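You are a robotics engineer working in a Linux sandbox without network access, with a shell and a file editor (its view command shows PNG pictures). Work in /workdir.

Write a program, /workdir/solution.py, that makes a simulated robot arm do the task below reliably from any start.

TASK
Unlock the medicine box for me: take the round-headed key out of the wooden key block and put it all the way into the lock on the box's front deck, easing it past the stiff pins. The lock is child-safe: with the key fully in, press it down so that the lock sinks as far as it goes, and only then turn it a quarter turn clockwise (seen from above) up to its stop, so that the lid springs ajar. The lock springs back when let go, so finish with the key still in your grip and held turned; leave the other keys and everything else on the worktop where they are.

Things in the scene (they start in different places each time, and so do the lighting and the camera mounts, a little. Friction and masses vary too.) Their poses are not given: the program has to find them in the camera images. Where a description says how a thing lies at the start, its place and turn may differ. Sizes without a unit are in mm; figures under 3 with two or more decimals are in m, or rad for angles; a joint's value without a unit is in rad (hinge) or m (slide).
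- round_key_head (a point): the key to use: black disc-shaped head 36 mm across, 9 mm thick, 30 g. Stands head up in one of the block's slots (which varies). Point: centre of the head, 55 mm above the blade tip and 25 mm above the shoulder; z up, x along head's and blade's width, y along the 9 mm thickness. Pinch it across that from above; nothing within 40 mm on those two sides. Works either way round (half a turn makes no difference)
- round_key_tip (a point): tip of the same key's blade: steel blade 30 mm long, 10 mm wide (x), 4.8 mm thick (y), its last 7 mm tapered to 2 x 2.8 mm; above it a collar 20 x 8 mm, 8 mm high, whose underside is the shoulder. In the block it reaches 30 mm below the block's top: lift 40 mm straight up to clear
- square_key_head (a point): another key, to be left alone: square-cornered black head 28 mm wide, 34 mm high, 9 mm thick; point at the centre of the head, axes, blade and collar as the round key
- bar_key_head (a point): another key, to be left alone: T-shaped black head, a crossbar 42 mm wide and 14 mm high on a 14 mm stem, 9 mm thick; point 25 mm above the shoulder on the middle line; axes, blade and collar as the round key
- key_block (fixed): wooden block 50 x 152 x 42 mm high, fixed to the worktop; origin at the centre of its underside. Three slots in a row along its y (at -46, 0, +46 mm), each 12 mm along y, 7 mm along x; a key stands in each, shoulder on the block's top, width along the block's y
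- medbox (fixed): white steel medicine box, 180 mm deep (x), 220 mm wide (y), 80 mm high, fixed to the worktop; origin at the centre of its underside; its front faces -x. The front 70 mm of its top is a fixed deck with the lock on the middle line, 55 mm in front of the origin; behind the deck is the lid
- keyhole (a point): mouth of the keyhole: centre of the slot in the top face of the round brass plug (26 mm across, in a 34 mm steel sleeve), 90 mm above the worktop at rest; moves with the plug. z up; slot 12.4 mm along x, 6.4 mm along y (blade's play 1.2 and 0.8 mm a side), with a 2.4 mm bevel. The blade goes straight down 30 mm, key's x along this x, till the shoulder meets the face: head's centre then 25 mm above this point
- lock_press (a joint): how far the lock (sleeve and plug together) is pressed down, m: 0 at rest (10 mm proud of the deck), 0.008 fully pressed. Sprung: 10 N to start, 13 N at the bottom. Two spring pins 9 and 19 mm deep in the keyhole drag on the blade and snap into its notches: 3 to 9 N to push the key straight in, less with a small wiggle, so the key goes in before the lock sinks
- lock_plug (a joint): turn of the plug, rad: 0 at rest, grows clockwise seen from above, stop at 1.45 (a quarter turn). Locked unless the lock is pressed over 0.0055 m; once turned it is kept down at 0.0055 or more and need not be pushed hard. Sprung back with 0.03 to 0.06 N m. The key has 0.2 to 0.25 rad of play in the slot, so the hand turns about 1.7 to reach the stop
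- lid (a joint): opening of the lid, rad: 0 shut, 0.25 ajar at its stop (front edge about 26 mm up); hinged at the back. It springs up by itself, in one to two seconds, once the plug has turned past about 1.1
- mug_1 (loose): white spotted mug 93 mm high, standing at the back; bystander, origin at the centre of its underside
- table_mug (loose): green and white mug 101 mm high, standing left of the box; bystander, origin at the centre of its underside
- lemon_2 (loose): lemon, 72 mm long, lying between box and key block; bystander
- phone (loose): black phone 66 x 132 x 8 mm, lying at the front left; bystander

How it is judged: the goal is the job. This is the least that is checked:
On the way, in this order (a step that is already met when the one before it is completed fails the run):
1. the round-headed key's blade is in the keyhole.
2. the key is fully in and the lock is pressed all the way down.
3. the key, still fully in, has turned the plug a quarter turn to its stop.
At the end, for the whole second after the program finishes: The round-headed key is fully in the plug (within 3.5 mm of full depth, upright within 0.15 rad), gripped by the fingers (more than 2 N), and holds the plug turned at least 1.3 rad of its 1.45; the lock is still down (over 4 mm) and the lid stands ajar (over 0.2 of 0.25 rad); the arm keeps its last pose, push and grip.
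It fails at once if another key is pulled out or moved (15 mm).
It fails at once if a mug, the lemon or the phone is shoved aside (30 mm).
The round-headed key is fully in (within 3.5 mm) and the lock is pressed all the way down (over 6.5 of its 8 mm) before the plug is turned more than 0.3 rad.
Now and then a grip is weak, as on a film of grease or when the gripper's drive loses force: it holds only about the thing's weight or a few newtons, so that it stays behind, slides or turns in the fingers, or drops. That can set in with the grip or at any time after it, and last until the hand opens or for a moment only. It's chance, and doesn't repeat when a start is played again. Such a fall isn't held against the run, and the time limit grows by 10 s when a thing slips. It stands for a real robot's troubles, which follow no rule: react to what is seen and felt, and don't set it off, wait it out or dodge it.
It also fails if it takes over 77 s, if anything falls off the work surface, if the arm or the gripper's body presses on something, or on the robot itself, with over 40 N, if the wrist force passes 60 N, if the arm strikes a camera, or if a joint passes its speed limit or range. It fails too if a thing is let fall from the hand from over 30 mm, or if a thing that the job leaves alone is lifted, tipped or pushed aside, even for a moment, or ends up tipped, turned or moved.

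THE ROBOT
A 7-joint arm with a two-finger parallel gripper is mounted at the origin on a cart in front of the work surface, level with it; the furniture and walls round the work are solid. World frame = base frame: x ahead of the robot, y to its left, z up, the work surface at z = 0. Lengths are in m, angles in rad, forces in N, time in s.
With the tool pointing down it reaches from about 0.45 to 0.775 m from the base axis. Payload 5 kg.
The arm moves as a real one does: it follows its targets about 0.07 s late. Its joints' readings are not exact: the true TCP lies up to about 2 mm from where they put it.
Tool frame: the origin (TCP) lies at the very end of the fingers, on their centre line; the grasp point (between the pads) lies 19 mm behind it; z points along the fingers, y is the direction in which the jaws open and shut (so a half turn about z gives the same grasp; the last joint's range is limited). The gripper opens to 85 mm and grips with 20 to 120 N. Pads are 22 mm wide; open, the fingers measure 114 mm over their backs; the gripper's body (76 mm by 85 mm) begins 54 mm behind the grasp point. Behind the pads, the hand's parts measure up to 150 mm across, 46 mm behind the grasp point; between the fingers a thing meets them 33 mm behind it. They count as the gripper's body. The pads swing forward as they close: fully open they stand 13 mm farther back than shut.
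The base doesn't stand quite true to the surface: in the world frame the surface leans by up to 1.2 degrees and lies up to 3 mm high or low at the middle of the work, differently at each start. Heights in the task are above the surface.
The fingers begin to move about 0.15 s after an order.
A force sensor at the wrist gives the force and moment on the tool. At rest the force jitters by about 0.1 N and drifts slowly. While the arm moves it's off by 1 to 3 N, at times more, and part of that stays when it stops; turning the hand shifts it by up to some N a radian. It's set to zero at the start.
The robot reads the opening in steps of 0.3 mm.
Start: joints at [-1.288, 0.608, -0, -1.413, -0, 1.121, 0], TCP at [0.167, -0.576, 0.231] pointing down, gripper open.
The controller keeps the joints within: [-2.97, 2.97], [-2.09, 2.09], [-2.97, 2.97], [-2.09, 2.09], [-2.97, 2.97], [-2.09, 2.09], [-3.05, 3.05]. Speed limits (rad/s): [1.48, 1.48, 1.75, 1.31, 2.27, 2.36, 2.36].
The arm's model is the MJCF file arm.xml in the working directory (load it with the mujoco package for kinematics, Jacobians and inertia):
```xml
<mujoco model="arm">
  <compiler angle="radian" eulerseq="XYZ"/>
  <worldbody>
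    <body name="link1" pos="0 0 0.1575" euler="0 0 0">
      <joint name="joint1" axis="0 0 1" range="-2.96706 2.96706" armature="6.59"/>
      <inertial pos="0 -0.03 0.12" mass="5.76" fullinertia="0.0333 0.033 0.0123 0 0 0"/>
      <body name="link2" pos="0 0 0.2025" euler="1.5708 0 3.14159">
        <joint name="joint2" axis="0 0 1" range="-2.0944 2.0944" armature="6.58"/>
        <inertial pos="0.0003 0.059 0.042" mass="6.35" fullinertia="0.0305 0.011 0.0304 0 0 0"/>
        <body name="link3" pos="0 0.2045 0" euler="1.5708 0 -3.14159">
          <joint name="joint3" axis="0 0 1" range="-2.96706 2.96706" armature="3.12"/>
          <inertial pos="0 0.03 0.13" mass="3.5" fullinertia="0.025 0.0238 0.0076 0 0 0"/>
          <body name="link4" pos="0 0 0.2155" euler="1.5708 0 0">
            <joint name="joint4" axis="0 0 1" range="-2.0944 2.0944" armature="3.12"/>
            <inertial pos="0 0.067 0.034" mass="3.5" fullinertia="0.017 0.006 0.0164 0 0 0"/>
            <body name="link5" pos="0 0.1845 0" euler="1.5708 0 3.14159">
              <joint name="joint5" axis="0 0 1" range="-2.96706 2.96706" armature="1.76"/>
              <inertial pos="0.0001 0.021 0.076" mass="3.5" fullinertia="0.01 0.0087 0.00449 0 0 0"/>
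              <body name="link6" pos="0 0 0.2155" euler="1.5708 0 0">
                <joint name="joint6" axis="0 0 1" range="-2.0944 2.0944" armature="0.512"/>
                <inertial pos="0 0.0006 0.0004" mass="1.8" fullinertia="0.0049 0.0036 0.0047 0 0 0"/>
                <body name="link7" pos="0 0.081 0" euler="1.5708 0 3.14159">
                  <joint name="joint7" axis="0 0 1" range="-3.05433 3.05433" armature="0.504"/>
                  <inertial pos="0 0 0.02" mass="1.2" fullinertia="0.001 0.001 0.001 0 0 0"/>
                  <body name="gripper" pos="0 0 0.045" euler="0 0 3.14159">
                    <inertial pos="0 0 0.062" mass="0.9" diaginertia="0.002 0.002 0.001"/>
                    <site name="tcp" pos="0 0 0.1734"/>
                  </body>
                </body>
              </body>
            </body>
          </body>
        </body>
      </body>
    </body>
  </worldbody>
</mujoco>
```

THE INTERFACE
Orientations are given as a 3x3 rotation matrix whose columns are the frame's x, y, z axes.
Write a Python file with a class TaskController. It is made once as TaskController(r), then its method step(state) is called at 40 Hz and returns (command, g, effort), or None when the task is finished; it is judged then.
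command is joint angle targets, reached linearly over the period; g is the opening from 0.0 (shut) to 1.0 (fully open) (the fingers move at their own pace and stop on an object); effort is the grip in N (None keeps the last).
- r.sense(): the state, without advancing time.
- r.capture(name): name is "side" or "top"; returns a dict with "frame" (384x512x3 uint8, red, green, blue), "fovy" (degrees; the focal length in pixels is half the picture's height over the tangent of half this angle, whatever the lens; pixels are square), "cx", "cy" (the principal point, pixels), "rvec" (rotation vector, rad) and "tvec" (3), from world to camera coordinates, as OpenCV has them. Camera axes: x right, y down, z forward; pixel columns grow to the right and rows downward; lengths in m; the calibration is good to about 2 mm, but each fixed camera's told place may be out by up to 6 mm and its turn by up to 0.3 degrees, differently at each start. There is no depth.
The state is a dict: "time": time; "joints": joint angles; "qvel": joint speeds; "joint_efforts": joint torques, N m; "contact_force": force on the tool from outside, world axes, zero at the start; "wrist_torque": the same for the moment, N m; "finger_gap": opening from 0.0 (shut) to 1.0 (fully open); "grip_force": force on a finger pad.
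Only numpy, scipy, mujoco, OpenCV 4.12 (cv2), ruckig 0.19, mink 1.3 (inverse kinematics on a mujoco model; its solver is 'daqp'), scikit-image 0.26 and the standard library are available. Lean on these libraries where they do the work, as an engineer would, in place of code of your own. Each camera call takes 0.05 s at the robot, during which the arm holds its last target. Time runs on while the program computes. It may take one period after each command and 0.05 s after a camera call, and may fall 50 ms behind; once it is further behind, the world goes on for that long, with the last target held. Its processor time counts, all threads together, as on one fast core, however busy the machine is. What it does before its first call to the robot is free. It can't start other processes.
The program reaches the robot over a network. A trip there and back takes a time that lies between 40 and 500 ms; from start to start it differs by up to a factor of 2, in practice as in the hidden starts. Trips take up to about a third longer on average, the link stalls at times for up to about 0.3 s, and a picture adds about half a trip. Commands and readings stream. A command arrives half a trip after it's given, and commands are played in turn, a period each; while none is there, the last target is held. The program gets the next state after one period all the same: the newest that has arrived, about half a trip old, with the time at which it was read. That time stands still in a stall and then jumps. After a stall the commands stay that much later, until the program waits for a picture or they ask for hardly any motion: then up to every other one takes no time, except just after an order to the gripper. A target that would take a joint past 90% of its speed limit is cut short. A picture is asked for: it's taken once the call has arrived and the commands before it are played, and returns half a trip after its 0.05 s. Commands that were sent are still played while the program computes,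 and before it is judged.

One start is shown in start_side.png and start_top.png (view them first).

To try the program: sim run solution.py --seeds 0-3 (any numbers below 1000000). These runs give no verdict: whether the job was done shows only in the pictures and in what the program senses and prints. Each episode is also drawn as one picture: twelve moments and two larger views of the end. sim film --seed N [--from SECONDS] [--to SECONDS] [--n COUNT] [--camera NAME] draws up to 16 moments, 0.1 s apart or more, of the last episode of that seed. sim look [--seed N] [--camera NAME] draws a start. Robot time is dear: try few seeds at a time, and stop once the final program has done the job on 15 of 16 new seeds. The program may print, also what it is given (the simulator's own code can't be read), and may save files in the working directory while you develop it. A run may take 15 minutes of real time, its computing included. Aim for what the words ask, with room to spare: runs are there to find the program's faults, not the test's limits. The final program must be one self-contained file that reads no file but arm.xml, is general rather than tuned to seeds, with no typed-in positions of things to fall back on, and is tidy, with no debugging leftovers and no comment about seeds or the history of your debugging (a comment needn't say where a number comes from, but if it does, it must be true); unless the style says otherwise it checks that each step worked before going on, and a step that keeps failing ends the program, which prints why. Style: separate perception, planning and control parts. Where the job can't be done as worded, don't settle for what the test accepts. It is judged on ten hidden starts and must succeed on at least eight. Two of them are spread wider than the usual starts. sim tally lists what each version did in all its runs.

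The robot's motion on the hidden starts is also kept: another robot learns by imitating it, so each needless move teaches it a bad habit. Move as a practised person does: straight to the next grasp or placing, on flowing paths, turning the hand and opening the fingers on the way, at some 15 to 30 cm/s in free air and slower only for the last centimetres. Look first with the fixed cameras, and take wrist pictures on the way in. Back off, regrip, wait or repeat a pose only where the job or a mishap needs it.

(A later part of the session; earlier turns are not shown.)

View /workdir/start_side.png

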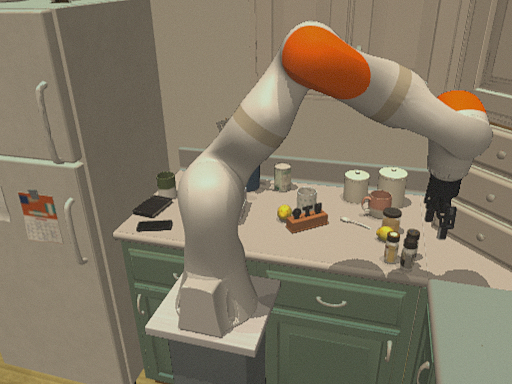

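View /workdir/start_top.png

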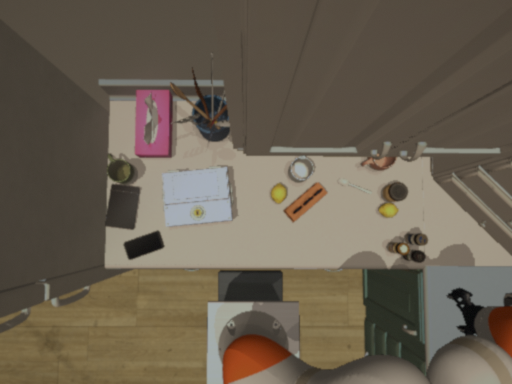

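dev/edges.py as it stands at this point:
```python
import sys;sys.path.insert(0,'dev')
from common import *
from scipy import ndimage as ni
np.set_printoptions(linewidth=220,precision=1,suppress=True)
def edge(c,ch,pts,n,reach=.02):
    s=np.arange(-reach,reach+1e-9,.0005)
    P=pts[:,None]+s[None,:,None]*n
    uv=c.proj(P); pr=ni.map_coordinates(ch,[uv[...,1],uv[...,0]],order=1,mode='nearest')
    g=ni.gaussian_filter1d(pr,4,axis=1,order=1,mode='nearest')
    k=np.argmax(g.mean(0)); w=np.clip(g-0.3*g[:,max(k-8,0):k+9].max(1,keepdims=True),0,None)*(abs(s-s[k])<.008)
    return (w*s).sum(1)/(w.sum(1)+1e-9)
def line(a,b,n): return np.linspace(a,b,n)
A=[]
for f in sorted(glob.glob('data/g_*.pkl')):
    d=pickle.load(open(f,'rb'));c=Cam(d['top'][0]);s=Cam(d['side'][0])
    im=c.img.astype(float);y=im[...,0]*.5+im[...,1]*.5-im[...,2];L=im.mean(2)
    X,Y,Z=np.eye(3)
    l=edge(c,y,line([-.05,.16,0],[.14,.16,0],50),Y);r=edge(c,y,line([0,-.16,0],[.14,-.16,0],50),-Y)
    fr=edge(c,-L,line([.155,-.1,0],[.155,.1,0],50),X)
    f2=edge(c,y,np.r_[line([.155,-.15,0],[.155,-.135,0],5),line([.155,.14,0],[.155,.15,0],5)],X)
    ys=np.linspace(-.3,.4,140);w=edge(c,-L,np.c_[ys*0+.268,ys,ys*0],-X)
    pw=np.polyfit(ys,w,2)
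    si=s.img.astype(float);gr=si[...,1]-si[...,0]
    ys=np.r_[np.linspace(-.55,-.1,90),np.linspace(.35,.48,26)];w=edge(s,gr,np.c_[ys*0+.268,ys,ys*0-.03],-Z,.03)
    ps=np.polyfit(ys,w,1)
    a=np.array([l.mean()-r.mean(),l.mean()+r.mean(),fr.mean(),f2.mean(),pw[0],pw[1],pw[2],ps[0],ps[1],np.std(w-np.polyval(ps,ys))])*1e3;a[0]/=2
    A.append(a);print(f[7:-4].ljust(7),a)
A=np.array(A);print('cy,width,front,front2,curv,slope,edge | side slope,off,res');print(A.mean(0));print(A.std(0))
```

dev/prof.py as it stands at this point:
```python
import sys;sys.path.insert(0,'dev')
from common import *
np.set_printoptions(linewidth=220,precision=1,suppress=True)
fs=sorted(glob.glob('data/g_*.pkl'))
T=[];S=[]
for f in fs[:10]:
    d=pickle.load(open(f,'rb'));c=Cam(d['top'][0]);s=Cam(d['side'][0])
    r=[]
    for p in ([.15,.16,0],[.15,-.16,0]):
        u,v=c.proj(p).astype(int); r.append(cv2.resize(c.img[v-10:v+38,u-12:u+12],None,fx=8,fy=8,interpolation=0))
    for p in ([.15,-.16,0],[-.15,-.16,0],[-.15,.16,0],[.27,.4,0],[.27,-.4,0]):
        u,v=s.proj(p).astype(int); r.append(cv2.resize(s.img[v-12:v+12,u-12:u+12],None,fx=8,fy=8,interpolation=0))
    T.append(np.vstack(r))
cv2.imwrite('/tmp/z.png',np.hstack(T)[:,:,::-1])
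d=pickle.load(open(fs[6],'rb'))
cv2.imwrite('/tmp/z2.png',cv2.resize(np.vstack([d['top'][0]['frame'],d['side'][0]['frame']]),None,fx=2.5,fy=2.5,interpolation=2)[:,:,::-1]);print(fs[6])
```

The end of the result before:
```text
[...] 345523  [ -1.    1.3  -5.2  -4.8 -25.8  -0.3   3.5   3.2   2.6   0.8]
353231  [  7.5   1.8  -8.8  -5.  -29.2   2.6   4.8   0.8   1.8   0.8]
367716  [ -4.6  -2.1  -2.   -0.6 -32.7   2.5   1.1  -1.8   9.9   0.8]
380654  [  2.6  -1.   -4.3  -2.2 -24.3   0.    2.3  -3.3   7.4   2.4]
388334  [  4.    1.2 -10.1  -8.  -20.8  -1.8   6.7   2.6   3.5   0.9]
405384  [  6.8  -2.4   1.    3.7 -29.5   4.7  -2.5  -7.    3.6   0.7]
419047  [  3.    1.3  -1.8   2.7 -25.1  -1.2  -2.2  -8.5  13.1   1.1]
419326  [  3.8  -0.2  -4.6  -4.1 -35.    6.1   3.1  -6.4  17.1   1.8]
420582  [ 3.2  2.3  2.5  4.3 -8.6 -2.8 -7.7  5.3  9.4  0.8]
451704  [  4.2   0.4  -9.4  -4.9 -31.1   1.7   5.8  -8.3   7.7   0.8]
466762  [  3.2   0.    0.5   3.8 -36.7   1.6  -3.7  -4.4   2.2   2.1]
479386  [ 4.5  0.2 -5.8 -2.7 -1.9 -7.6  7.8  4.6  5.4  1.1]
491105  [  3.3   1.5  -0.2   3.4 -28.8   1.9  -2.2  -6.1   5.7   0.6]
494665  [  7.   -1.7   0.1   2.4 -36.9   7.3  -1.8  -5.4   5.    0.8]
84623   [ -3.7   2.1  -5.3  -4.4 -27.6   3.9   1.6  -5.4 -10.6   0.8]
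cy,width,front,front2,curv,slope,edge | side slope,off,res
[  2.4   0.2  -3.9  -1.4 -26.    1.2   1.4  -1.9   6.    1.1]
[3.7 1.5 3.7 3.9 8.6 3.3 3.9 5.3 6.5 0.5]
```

```bash
cd /workdir; cat > dev/dist.py <<'E'
import sys;sys.path.insert(0,'dev')
exec(open('dev/edges.py').read().split('A=[]')[0])
X,Y,Z=np.eye(3)
W=[];S=[];F=[]
ys=np.linspace(-.85,.5,271)
for f in sorted(glob.glob('data/g_*.pkl')):
    d=pickle.load(open(f,'rb'));c=Cam(d['top'][0]);s=Cam(d['side'][0])
    im=c.img.astype(float);y=im[...,0]*.5+im[...,1]*.5-im[...,2];L=im.mean(2)
    w=edge(c,-im[...,2],np.c_[ys*0+.268,ys,ys*0],-X); m=(ys>-.33)&(ys<.42)&(abs(ys)>.14)
    W.append(w-np.polyval(np.polyfit(ys[m],w[m],1),ys))
    si=s.img.astype(float);gr=si[...,1]-si[...,0]
    w=edge(s,gr,np.c_[ys*0+.268,ys,ys*0-.03],-Z,.03);m=((ys>-.55)&(ys<-.1))|((ys>.35)&(ys<.48))
    S.append(w-np.polyval(np.polyfit(ys[m],w[m],1),ys))
W=np.median(W,0);S=np.median(S,0)
for i in range(0,270,6): print(round(ys[i+3],3),round(W[i:i+6].mean()*1e3,2),round(S[i:i+6].mean()*1e3,2))
E
python dev/dist.py
```

```text
-0.835 -3.8 -1.38
-0.805 -3.15 -0.98
-0.775 -4.07 -0.87
-0.745 -4.02 -1.38
-0.715 -3.53 -1.36
-0.685 -3.53 -1.02
-0.655 -3.78 -0.85
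-0.625 -3.77 -0.84
-0.595 -1.86 0.25
-0.565 1.91 0.18
-0.535 2.04 0.22
-0.505 1.89 0.15
-0.475 1.73 -0.07
-0.445 1.49 -0.04
-0.415 1.41 0.18
-0.385 0.7 -0.09
-0.355 0.3 0.13
-0.325 0.19 0.09
-0.295 -0.41 0.06
-0.265 -0.94 0.15
-0.235 0.54 0.02
-0.205 0.23 0.02
-0.175 0.22 0.1
-0.145 0.21 0.08
-0.115 0.22 0.1
-0.085 1.45 -0.03
-0.055 1.6 -0.02
-0.025 2.0 -0.05
0.005 1.84 0.16
0.035 1.52 0.7
0.065 1.49 1.07
0.095 1.62 1.62
0.125 0.99 0.49
0.155 0.34 -0.56
0.185 0.25 0.94
0.215 -0.69 0.43
0.245 -0.1 -0.03
0.275 -0.15 -0.16
0.305 -0.07 -0.09
0.335 0.0 0.11
0.365 -0.18 -0.02
0.395 -0.03 -0.05
0.425 0.02 -0.02
0.455 0.13 0.03
0.485 0.27 0.0
```

```bash
cd /workdir; cat > dev/perc.py <<'E'
import itertools
from dataclasses import dataclass

import cv2
import numpy as np
from scipy import ndimage, optimize, special

cv2.setNumThreads(1)

X, Y, Z = np.eye(3)

# Sizes of the things, m.
BLOCK_HALF = np.array([0.025, 0.076])
BLOCK_HEIGHT = 0.042
PLINTH_MARGIN, PLINTH_HEIGHT = 0.002, 0.004
SLOTS = (-0.046, 0.0, 0.046)
KEY_THICKNESS = 0.009
BLADE = 0.030
BOX_HEIGHT = 0.080
LOCK_HEIGHT = 0.090
LOCK_TRAVEL = 0.008
PLUG_RADIUS = 0.013
CART_HALF = np.array([0.150, 0.160])


class Failure(Exception):
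    """A step of the job could not be done."""


def rot_z(angle):
    return cv2.Rodrigues(angle * Z)[0]


def rectangle(x0, x1, y0, y1):
    return np.array([[x0, y0], [x1, y0], [x1, y1], [x0, y1]])


# --------------------------------------------------------------------------- perception

class View:
    """A picture with its pinhole model."""

    def __init__(self, shot):
        self.image = shot["frame"].astype(np.float32)
        self.focal = self.image.shape[0] / 2 / np.tan(np.radians(shot["fovy"]) / 2)
        self.centre = np.array([shot["cx"], shot["cy"]])
        self.rotation = cv2.Rodrigues(np.asarray(shot["rvec"], float))[0]
        self.origin = -self.rotation.T @ np.asarray(shot["tvec"], float)

    def project(self, points):
        local = (np.asarray(points) - self.origin) @ self.rotation.T
        return local[..., :2] / local[..., 2:] * self.focal + self.centre

    def rays(self, pixels):
        flat = (np.asarray(pixels, float) - self.centre) / self.focal
        return np.concatenate([flat, np.ones_like(flat[..., :1])], -1) @ self.rotation

    def sample(self, channel, points):
        """Values of an image at the pictures of a 2-D array of world points."""
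        uv = self.project(points).astype(np.float32)
        return cv2.remap(channel, uv, None, cv2.INTER_LINEAR, borderMode=cv2.BORDER_REPLICATE)

    def window(self, points, margin):
        """Slices and pixel coordinates of the patch round some world points."""
        uv = self.project(points).reshape(-1, 2)
        lo = np.maximum(uv.min(0) - margin, 0).astype(int)
        hi = np.minimum(uv.max(0) + margin + 1, self.image.shape[1::-1]).astype(int)
        grid = np.stack(np.meshgrid(np.arange(lo[0], hi[0]), np.arange(lo[1], hi[1])), -1)
        return (slice(lo[1], hi[1]), slice(lo[0], hi[0])), grid.astype(float)


@dataclass
class Surface:
    """The worktop's plane in the world frame."""
    rotation: np.ndarray
    middle: np.ndarray

    @property
    def normal(self):
        return self.rotation[:, 2]

    def above(self, xy, height):
        """The points at xy that lie a given height over the surface."""
        xy = np.asarray(xy, float)[..., :2]
        z = height - (xy - self.middle) @ self.normal[:2] / self.normal[2]
        return np.concatenate([xy, np.asarray(z)[..., None]], -1)

    def place(self, origin, yaw, local):
        return origin + np.asarray(local) @ (self.rotation @ rot_z(yaw)).T


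def coverage(pixels, corners, blur):
    """How much of each pixel the blurred convex hull of some image points covers."""
    hull = corners[cv2.convexHull(corners.astype(np.float32), returnPoints=False)[:, 0]]
    along = np.roll(hull, -1, 0) - hull
    inward = along[:, ::-1] * [-1, 1] / np.linalg.norm(along, axis=1, keepdims=True)
    depth = pixels @ inward.T - (hull * inward).sum(1)
    return special.ndtr(depth.min(-1) / blur)


def surface_lean(view):
    """Rotation of the room in the world frame, from the furniture's square edges."""
    grey = cv2.GaussianBlur(view.image.mean(2), (0, 0), 0.7).astype(np.uint8)
    ends = cv2.createLineSegmentDetector().detect(grey)[0].reshape(-1, 2, 2)
    length = np.linalg.norm(ends[:, 0] - ends[:, 1], axis=1)
    ends, length = ends[length > 25], length[length > 25]
    rays = view.rays(ends)
    planes = np.cross(rays[:, 0], rays[:, 1])
    planes /= np.linalg.norm(planes, axis=1, keepdims=True)
    noise = np.hypot(0.0015, 1.5 / length ** 1.5)

    def misfit(turn):
        return np.abs(planes @ cv2.Rodrigues(turn)[0]).min(1) / noise

    turn = np.zeros(3)
    for scale in (4.0, 1.0):
        turn = optimize.least_squares(lambda t: np.r_[misfit(t), t / 0.015], turn,
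                                      loss="cauchy", f_scale=scale, x_scale=0.01).x
    return cv2.Rodrigues(turn * [1, 1, 0])[0]


def edge_offset(view, channel, start, end, outward):
    """How far outward of a world line the image rises most steeply."""
    steps = np.linspace(-0.022, 0.022, 89)
    points = np.linspace(start, end, 50)[:, None] + steps[:, None] * outward
    slope = ndimage.gaussian_filter1d(view.sample(channel, points), 4, axis=1, order=1)
    near = np.abs(steps - steps[slope.mean(0).argmax()]) < 0.008
    slope = slope[:, near]
    weight = np.clip(slope - 0.3 * slope.max(1, keepdims=True), 0, None) + 1e-9
    return np.mean(weight @ steps[near] / weight.sum(1))


def yellowness(image):
    return image[..., :2].mean(-1) - image[..., 2]


def register_on_cart(view, surface):
    """Shift the top camera so that the plate the robot stands on lies where it should."""
    front, half = CART_HALF
    at = lambda x, y: surface.above([x, y], 0.0)
    floor = yellowness(view.image)
    left = edge_offset(view, floor, at(-0.03, half), at(front - 0.015, half), Y)
    right = edge_offset(view, floor, at(-0.03, -half), at(front - 0.015, -half), -Y)
    ahead = edge_offset(view, -view.image.mean(2), at(front, -0.1), at(front, 0.1), X)
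    if abs(left + right) < 0.007:
        view.origin[1] -= (left - right) / 2
    if abs(ahead) < 0.018:
        view.origin[0] -= ahead
    return left, right, ahead


def work_area(surface, height, step):
    """A grid of points over the part of the surface that lies before the robot."""
    xs, ys = np.arange(0.24, 0.80, step), np.arange(-0.62, 0.62, step)
    return surface.above(np.stack(np.meshgrid(xs, ys, indexing="ij"), -1), height)


def balanced(view, surface):
    """The picture in units of the worktop's own colour."""
    colours = view.sample(view.image, work_area(surface, 0.0, 0.01)).reshape(-1, 3)
    light = colours[colours.sum(1) > np.median(colours.sum(1))]
    return view.image / np.median(light, 0)


def find_block(view, image, surface):
    """Origin and yaw of the key block."""
    step = 0.004
    grid = work_area(surface, BLOCK_HEIGHT, step)
    red, green, blue = np.moveaxis(image, -1, 0)
    hue = np.minimum(red - green, 2 * (green - blue)) / (red + 0.1)
    wood = view.sample(np.clip(hue / 0.15, 0, 1), grid)
    offsets = np.stack(np.meshgrid(*[np.arange(-25, 26) * step] * 2, indexing="ij"), -1)
    best = (-np.inf,)
    for yaw in np.arange(-np.pi / 2, np.pi / 2, 0.1):
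        outside = (np.abs(offsets @ rot_z(yaw)[:2, :2]) - BLOCK_HALF).max(-1)
        body, rim = outside < 0, (outside > 0.004) & (outside < 0.018)
        score = cv2.filter2D(wood, -1, body / body.sum() - rim / rim.sum())
        best = max(best, (score.max(), score.argmax(), yaw))
    score, index, yaw = best
    if score < 0.35:
        raise Failure("the key block is not in sight")

    def prism(half, low, high):
        flat = rectangle(-half[0], half[0], -half[1], half[1])
        return np.array([[x, y, z] for z in (low, high) for x, y in flat])

    body = prism(BLOCK_HALF, 0.0, BLOCK_HEIGHT)
    plinth = prism(BLOCK_HALF + PLINTH_MARGIN, 0.0, PLINTH_HEIGHT)
    keys = prism([0.006, 0.067], BLOCK_HEIGHT, BLOCK_HEIGHT + 0.043)
    pose = np.r_[grid.reshape(-1, 3)[index, :2], yaw]
    placed = lambda pose, local: surface.place(surface.above(pose[:2], 0.0), pose[2], local)
    patch, pixels = view.window(placed(pose, body), 6)
    clear = coverage(pixels, view.project(placed(pose, keys)), 2.0) < 0.2
    pixels, seen = pixels[clear], (red - blue)[patch][clear]

    def misfit(pose):
        top, whole, foot = (coverage(pixels, view.project(placed(pose, part)), 0.75)
                            for part in (body[4:], body, plinth))
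        layers = np.c_[top, whole - top, np.clip(foot - whole, 0, 1), np.ones_like(top)]
        return layers @ np.linalg.lstsq(layers, seen, rcond=None)[0] - seen

    fit = optimize.least_squares(misfit, pose, x_scale=[0.001, 0.001, 0.02], diff_step=1e-4,
                                 loss="soft_l1", f_scale=0.04, max_nfev=15)
    pose = fit.x
    DBG['block'] = (score, np.std(fit.fun))
    return surface.above(pose[:2], 0.0), pose[2]


def head_outlines():
    """Convex pieces (width, height over the shoulder) of each key above the block."""
    angles = np.linspace(0, 2 * np.pi, 16, endpoint=False)
    disc = 0.018 * np.c_[np.cos(angles), np.sin(angles)] + [0, 0.025]
    collar = rectangle(-0.010, 0.010, 0.0, 0.008)
    return {"round": [collar, disc],
            "square": [collar, rectangle(-0.014, 0.014, 0.008, 0.042)],
            "bar": [collar, rectangle(-0.007, 0.007, 0.008, 0.030),
                    rectangle(-0.021, 0.021, 0.028, 0.042)]}


def find_round_key(view, surface, origin, yaw):
    """The slot of the round-headed key, by matching every order of the three heads."""
    zoom, reach = 3, 7
    solid = lambda piece, slot: surface.place(origin, yaw, [
        [side * KEY_THICKNESS / 2, slot + w, BLOCK_HEIGHT + h] for side in (-1, 1) for w, h in piece])
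    row = solid(rectangle(-0.07, 0.07, 0.0, 0.045), 0.0)
    patch, pixels = view.window(row, reach + 3)
    light = view.image[patch].max(2)
    black, bright = np.percentile(light, [4, 40])
    dark = np.clip((bright - light) / (bright - black), 0, 1).astype(np.float32)
    dark = cv2.resize(dark, None, fx=zoom, fy=zoom, interpolation=cv2.INTER_LINEAR)
    inner = (slice(reach * zoom, -reach * zoom),) * 2
    outlines, scores = head_outlines(), {}
    for order in itertools.permutations(outlines):
        drawing = np.zeros(dark.shape, np.float32)
        for name, slot in zip(order, SLOTS):
            for piece in outlines[name]:
                uv = (view.project(solid(piece, slot)) - pixels[0, 0] + 0.5) * zoom - 0.5
                cv2.fillConvexPoly(drawing, cv2.convexHull((uv * 16).astype(np.int32)), 1.0, shift=4)
        drawing = cv2.GaussianBlur(drawing, (0, 0), zoom / 2)[inner]
        scores[order] = cv2.matchTemplate(dark, drawing, cv2.TM_CCOEFF_NORMED).max()
    order = max(scores, key=scores.get)
    DBG['keys'] = (order, np.round(sorted(scores.values())[::-1][:3], 3))
    if scores[order] < 0.5:
        raise Failure("the keys' heads cannot be told apart")
    return SLOTS[order.index("round")]


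def box_outline_fit(view, image, surface, lock):
    """Yaw at which the box's outline round a given lock fits best, and how well."""
    sides = [([-0.035, -0.1], [-0.035, 0.1], [-1, 0]), ([-0.03, 0.11], [0.135, 0.11], [0, 1]),
             ([-0.03, -0.11], [0.135, -0.11], [0, -1]), ([0.145, -0.1], [0.145, 0.1], [1, 0])]
    points = np.concatenate([np.linspace(a, b, 30) for a, b, _ in sides])
    outward = np.repeat([n for *_, n in sides], 30, 0)
    yaws = np.arange(-np.pi, np.pi, 0.01)
    turns = np.array([[np.cos(yaws), np.sin(yaws)], [-np.sin(yaws), np.cos(yaws)]]).transpose(2, 0, 1)
    inside, outside = (view.sample(image, surface.above(lock[:2] + (points + d * outward) @ turns, BOX_HEIGHT))
                       for d in (-0.003, 0.003))
    contrast = np.sqrt(np.clip(np.linalg.norm(inside - outside, axis=-1), 0, 0.25)).mean(1)
    contrast = ndimage.gaussian_filter1d(contrast, 1.5, mode="wrap")
    return contrast.max() - np.median(contrast), yaws[contrast.argmax()]


def find_lock(view, image, surface):
    """Mouth of the keyhole and yaw of its slot: a brass disc in the right place on a box."""
    step = 0.002
    grid = work_area(surface, LOCK_HEIGHT, step)
    brass = yellowness(image)
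    radius = step * np.hypot(*np.mgrid[-16:17, -16:17])
    disc, ring = radius < PLUG_RADIUS, (radius > 0.018) & (radius < 0.032)
    flat = view.sample(brass, grid)
    score = cv2.filter2D(flat, -1, disc / disc.sum()) - 2 * cv2.filter2D(np.abs(flat), -1, ring / ring.sum())
    peaks = np.flatnonzero((score == ndimage.maximum_filter(score, 15)) & (score > 0.02))
    spots = grid.reshape(-1, 3)[peaks[np.argsort(-score.flat[peaks])[:4]]]
    fits = [box_outline_fit(view, image, surface, spot)[0] for spot in spots]
    DBG['lock'] = (np.round(np.sort(score.flat[peaks])[::-1][:4], 2), np.round(fits, 2))
    if max(fits, default=0.0) < 0.08:
        raise Failure("the lock is not in sight")
    lock = spots[np.argmax(fits)]

    patch, pixels = view.window(lock, 8)
    rays, seen = view.rays(pixels), brass[patch].ravel()
    on_face = (view.origin + rays * (lock[2] - view.origin[2]) / rays[..., 2:]).reshape(-1, 3)[:, :2]

    def misfit(xy):
        r = np.linalg.norm(on_face - xy, axis=1)
        layers = np.c_[special.ndtr((PLUG_RADIUS - r) / 0.0025), special.ndtr((0.026 - r) / 0.0025),
                       np.exp(-(r / 0.006) ** 2), np.ones_like(r)]
        return layers @ np.linalg.lstsq(layers, seen, rcond=None)[0] - seen

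    lock = surface.above(optimize.least_squares(misfit, lock[:2], x_scale=0.001).x, LOCK_HEIGHT)
    return lock, box_outline_fit(view, image, surface, lock)[1]

DBG = {}
E
cat > dev/tp.py <<'E'
import sys;sys.path.insert(0,'dev')
from perc import *
import glob,pickle,time
np.set_printoptions(linewidth=220,precision=3,suppress=True)
T=[];A=[]
for f in sorted(glob.glob('data/g_*.pkl')):
    d=pickle.load(open(f,'rb'));t=[time.process_time()];top=View(d['top'][0]);side=View(d['side'][0])
    S=Surface(surface_lean(side),np.array([.5,0]));t.append(time.process_time())
    e=register_on_cart(top,S);im=balanced(top,S);t.append(time.process_time())
    o,y=find_block(top,im,S);t.append(time.process_time());sl=find_round_key(side,S,o,y);t.append(time.process_time());l,ly=find_lock(top,im,S);t.append(time.process_time())
    print(f[7:-4].ljust(7),np.round(-S.normal[:2]*1e3,1),np.round(np.array(e)*1e3,1),o,round(y,2),l,round(ly,2),np.round(DBG['block'],3),''.join(k[0] for k in DBG['keys'][0]),DBG['keys'][1],*DBG['lock'])
    A.append(np.r_[-S.normal[:2],e])
    z=4;big=cv2.resize(d['top'][0]['frame'],None,fx=z,fy=z,interpolation=2)
    def dr(P): cv2.polylines(big,[(((top.project(P)+.5)*z-.5)*16).astype(np.int32)],True,(0,0,255),1,cv2.LINE_AA,4)
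    dr(S.place(o,y,np.c_[rectangle(-.025,.025,-.076,.076),[.042]*4]));dr(S.place(o,y,np.c_[rectangle(-.004,.004,sl-.018,sl+.018),[.067]*4]))
    dr(S.place(l,ly,np.c_[rectangle(-.035,.145,-.11,.11),[-.01]*4]));dr(S.place(l,ly,np.c_[rectangle(-.013,.013,-.013,.013),[0]*4]))
    u,v=(top.project(l+[.05,0,0])*z).astype(int);a=big[v-140:v+140,u-150:u+150];u,v=(top.project(o)*z).astype(int)
    T.append(np.hstack([a,big[v-140:v+140,u-100:u+110]]))
print(np.diff(t));print(np.mean(A,0)*1e3,np.std(A,0)*1e3)
cv2.imwrite('/tmp/z.png',np.vstack([np.hstack(T[i:i+4]) for i in range(0,20,4)])[:,:,::-1])
E
python dev/tp.py
```

View /tmp/z.png

```text
Traceback (most recent call last):
  File "/workdir/dev/tp.py", line 10, in <module>
    o,y=find_block(top,im,S);t.append(time.process_time());sl=find_round_key(side,S,o,y);t.append(time.process_time());l,ly=find_lock(top,im,S);t.append(time.process_time())
                                                                                                                            ~~~~~~~~~^^^^^^^^^^
  File "/workdir/dev/perc.py", line 277, in find_lock
    raise Failure("the lock is not in sight")
perc.Failure: the lock is not in sight
```

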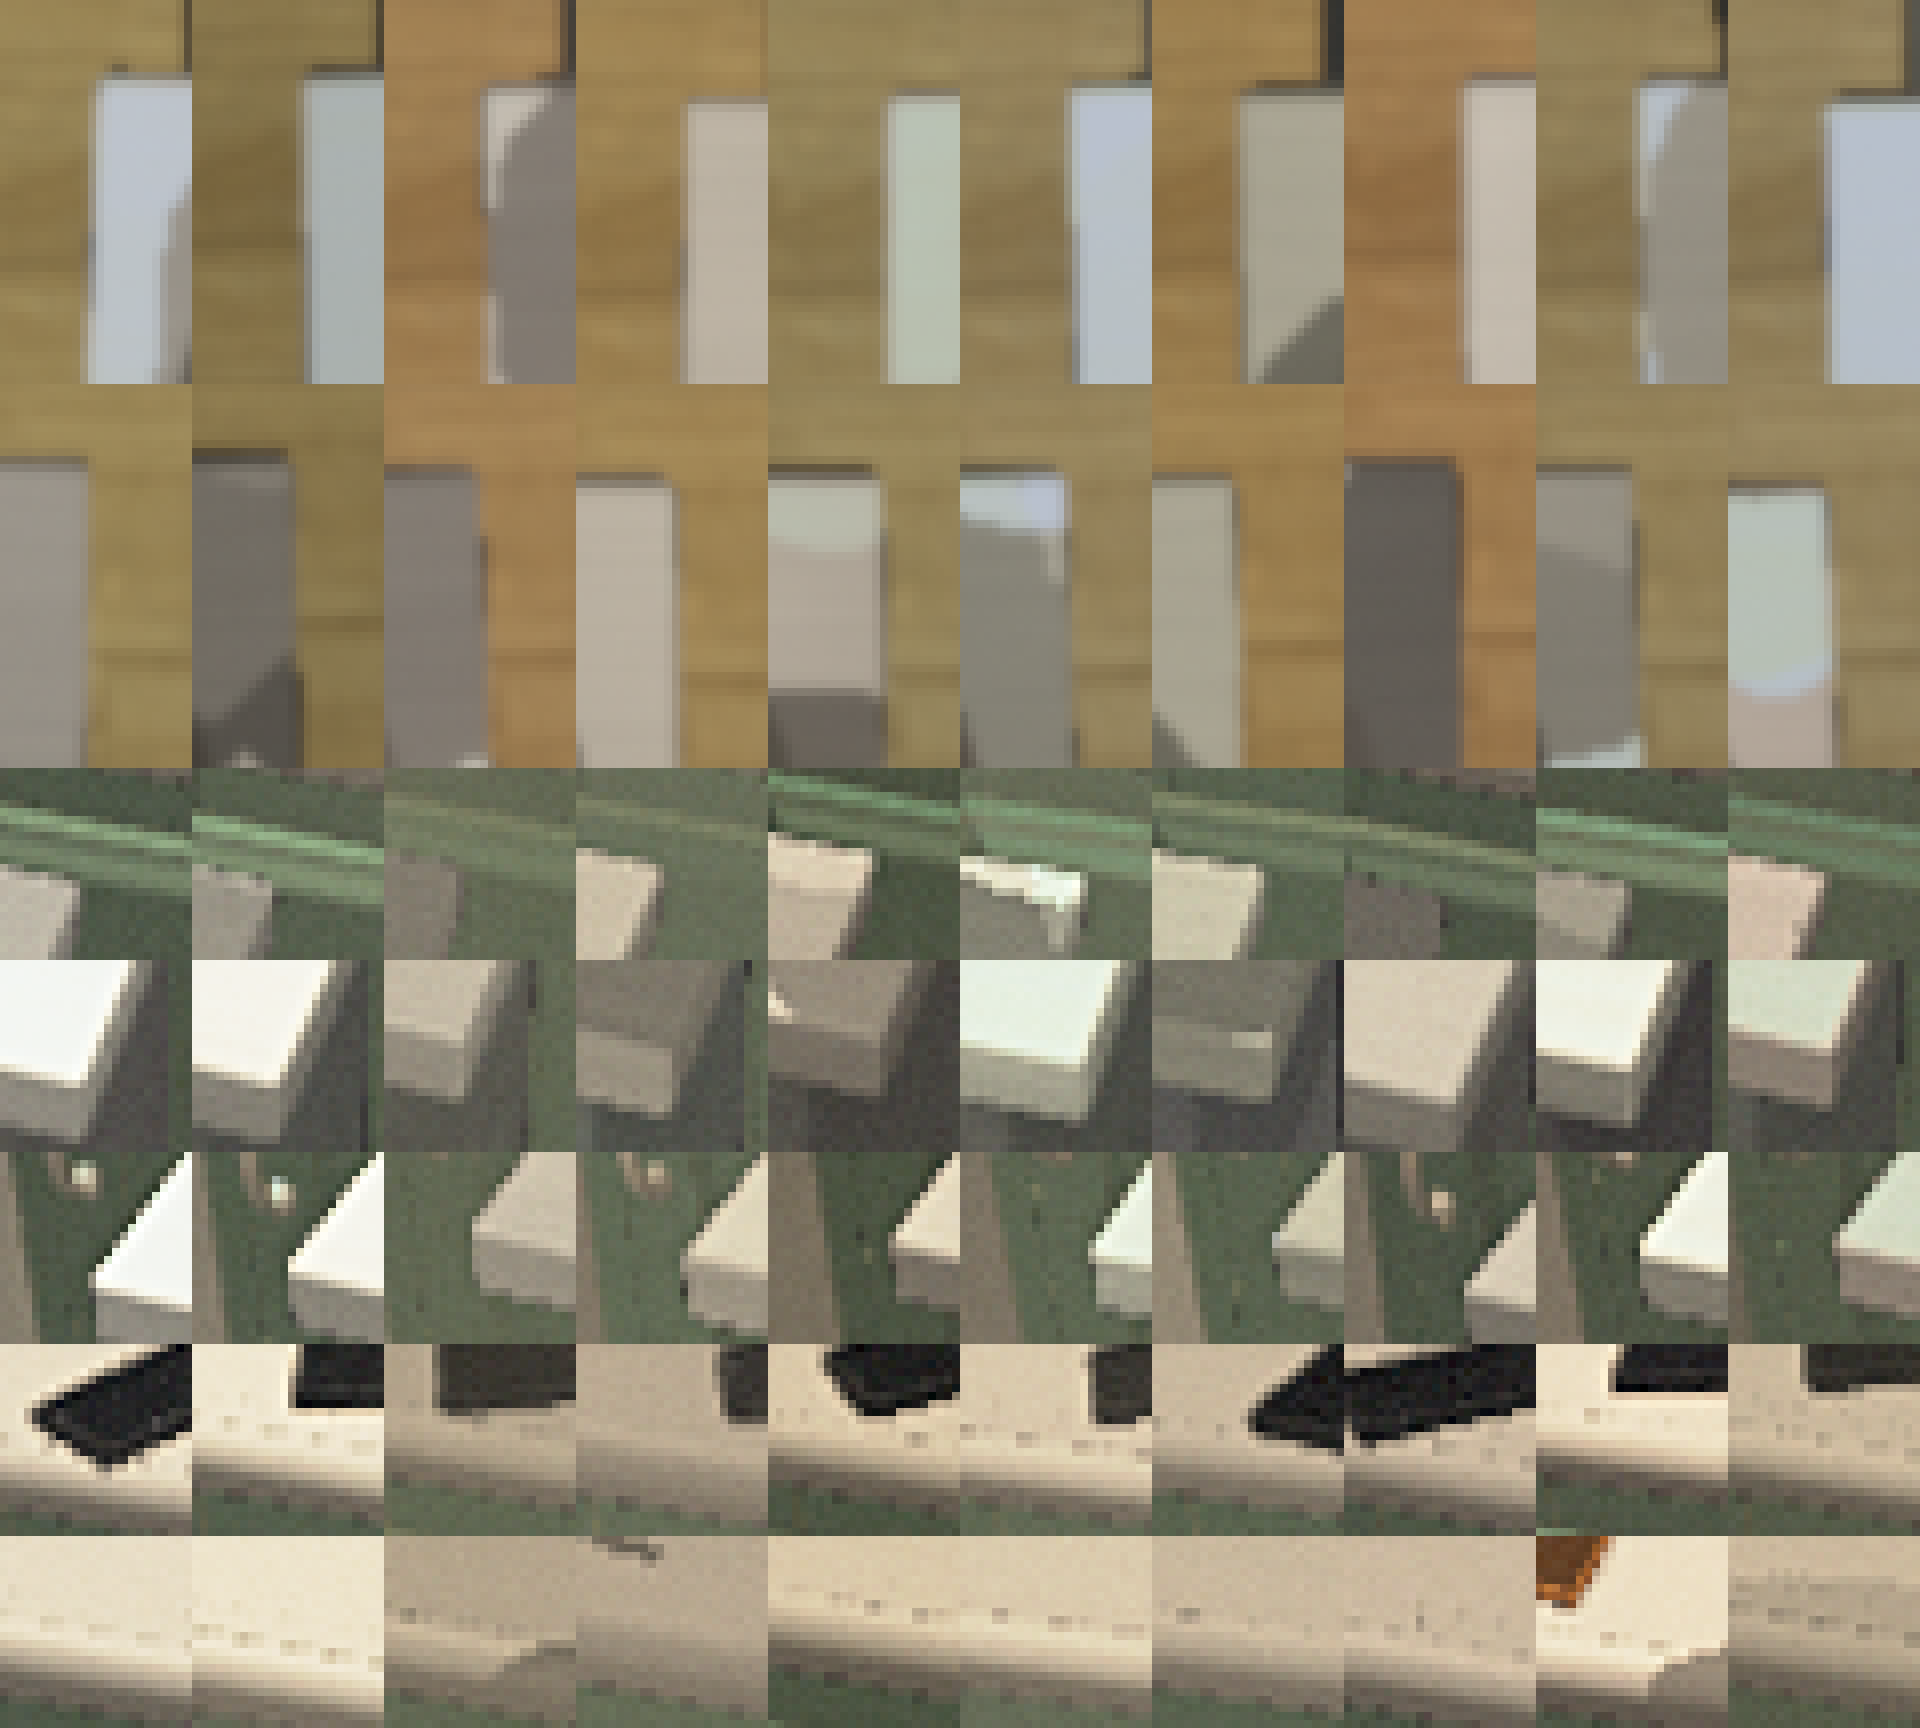

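```bash
cd /workdir; python - <<'E'
s=open('dev/perc.py').read()
s=s.replace("""    score = cv2.filter2D(flat, -1, disc / disc.sum()) - 2 * cv2.filter2D(np.abs(flat), -1, ring / ring.sum())
""","""    mean = lambda values, mask: cv2.filter2D(values, -1, mask / mask.sum())
    around = mean(flat, ring)
    score = mean(flat, disc) - around - 2 * np.sqrt(np.abs(mean(flat ** 2, ring) - around ** 2))
""")
open('dev/perc.py','w').write(s)
E
python dev/tp.py
```

View /tmp/z.png

```text
121596  [ 10.8 -11.5] [ 6.2 -6.7  2. ] [ 0.439 -0.202  0.002] -0.09 [0.455 0.208 0.087] -0.19 [0.924 0.028] rsb [0.77  0.754 0.68 ] [0.27 0.03 0.02] [0.33 0.07 0.06]
139740  [ 8.4 15.4] [-0.9  0.   3.7] [ 0.48  -0.25  -0.004] -0.15 [0.442 0.095 0.091] -0.13 [0.904 0.012] sbr [0.731 0.714 0.648] [0.25 0.03] [0.32 0.07]
247696  [-17.2   9.6] [ 3.8 -4.   2. ] [ 0.418 -0.171 -0.   ] -0.04 [0.421 0.113 0.092] -0.04 [0.911 0.01 ] rsb [0.883 0.859 0.794] [0.3  0.03 0.02] [0.36 0.15 0.15]
274014  [ 7.8 -6.3] [-0.8  1.4 -4.5] [ 0.39  -0.276  0.001] -0.2 [0.445 0.122 0.089] -0.23 [0.884 0.026] bsr [0.877 0.86  0.782] [0.3] [0.3]
327304  [-1.  -9.9] [-4.4  5.5 -3. ] [ 0.533 -0.187  0.002] 0.57 [0.434 0.051 0.09 ] -0.07 [0.915 0.009] rbs [0.874 0.859 0.784] [0.24 0.02] [0.3 0.1]
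345523  [-8.7 -5.2] [-0.7  1.   0.4] [ 0.437 -0.209  0.002] 0.3 [0.438 0.156 0.09 ] 0.15 [0.905 0.033] srb [0.899 0.877 0.804] [0.27] [0.24]
353231  [-18.6  -2.4] [ 7.9 -7.8 -2.3] [ 0.494 -0.264  0.001] -0.18 [0.497 0.148 0.09 ] 0.22 [0.885 0.01 ] rbs [0.851 0.827 0.77 ] [0.3  0.03 0.03] [0.36 0.12 0.09]
367716  [20.8  1.1] [-4.8  5.1  1.7] [ 0.466 -0.203 -0.001] -0.28 [0.406 0.121 0.088] 0.05 [0.906 0.022] brs [0.723 0.705 0.653] [0.31 0.02] [0.34 0.07]
380654  [-0.  18.8] [ 1.7 -2.6  0.7] [ 0.334 -0.303 -0.006] -0.19 [0.434 0.115 0.092] -0.1 [0.922 0.012] brs [0.737 0.72  0.647] [0.26] [0.28]
388334  [-14.3  -0.8] [ 4.  -4.4 -4. ] [ 0.427 -0.332  0.001] -0.16 [0.455 0.092 0.091] -0.21 [0.89  0.014] bsr [0.828 0.805 0.73 ] [0.27 0.02] [0.27 0.07]
405384  [13.5 11. ] [ 6.1 -7.   5.2] [ 0.425 -0.184 -0.003] 0.08 [0.439 0.222 0.092] -0.22 [0.922 0.013] rbs [0.889 0.865 0.781] [0.25 0.02] [0.27 0.06]
419047  [-10.8  13.2] [ 2.9 -2.7  3.9] [ 0.45  -0.257 -0.003] 0.05 [0.431 0.116 0.092] -0.25 [0.899 0.013] rbs [0.879 0.858 0.772] [0.32 0.02] [0.34 0.04]
419326  [ 0.7 13.8] [ 3.5 -3.6  0.3] [ 0.408 -0.282 -0.004] -0.07 [0.455 0.056 0.091] -0.05 [0.926 0.012] rbs [0.818 0.803 0.72 ] [0.23] [0.29]
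420582  [-18.4  -4.2] [ 3.6 -3.2  8.7] [ 0.337 -0.336  0.004] -0.2 [0.469 0.252 0.09 ] -0.11 [0.882 0.014] rsb [0.709 0.688 0.625] [0.28 0.02] [0.3  0.04]
451704  [ 3.3 11.5] [ 4.4 -3.8 -4.7] [ 0.417 -0.315 -0.004] 0.09 [0.475 0.157 0.092] -0.06 [0.863 0.013] bsr [0.905 0.879 0.795] [0.25 0.02] [0.35 0.03]
466762  [ 7.5 18.3] [ 3.2 -2.5  5.1] [ 0.469 -0.251 -0.005] -0.26 [0.446 0.19  0.093] -0.21 [0.888 0.01 ] sbr [0.855 0.835 0.776] [0.3] [0.32]
479386  [ 8.6 -8.7] [ 5.2 -3.9 -1.4] [ 0.4   -0.183  0.001] -0.06 [0.468 0.153 0.088] 0.18 [0.904 0.016] rbs [0.856 0.842 0.764] [0.31] [0.35]
491105  [-17.4   5.5] [ 3.  -3.3  6.1] [ 0.464 -0.249 -0.001] -0.67 [0.462 0.184 0.092] -0.12 [0.858 0.008] brs [0.784 0.767 0.735] [0.28 0.02] [0.34 0.07]
494665  [14.8  6. ] [ 6.7 -6.9  4.3] [ 0.377 -0.268 -0.003] 0.09 [0.415 0.133 0.09 ] -0.21 [0.898 0.013] srb [0.883 0.858 0.77 ] [0.35] [0.34]
84623   [-11.1   2.9] [-3.2  4.5  0.5] [ 0.387 -0.355  0.   ] -0.11 [0.414 0.11  0.091] -0.04 [0.859 0.013] rbs [0.866 0.847 0.774] [0.24 0.02 0.02] [0.26 0.06 0.03]
[0.029 0.016 0.205 0.013 0.133]
[-1.065  3.906  2.384 -2.245  1.234] [12.252  9.499  3.585  3.878  3.66 ]
```

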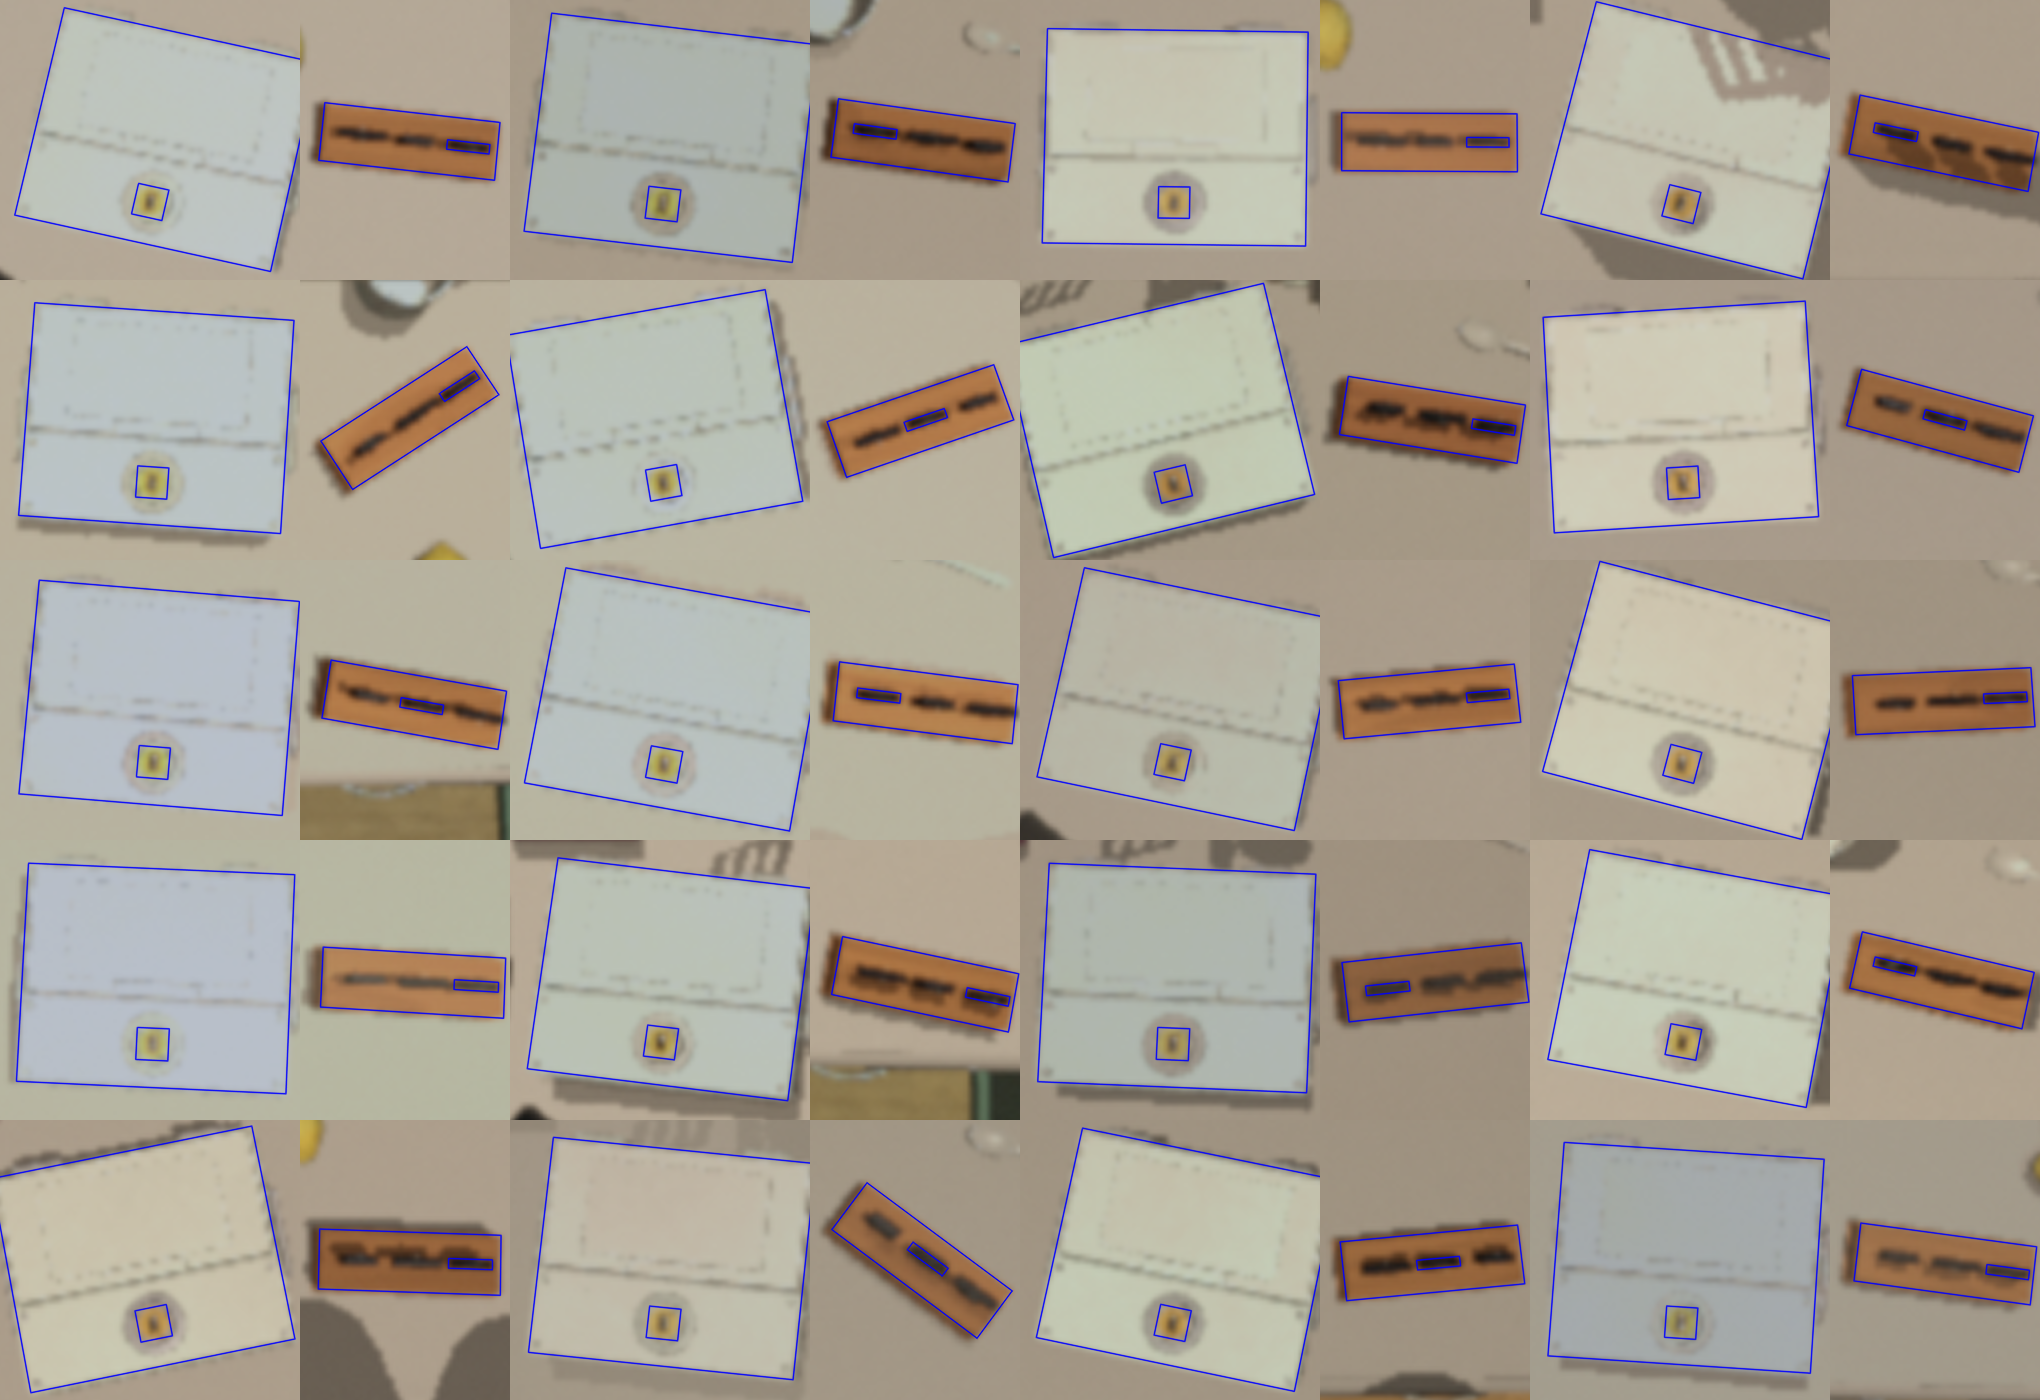

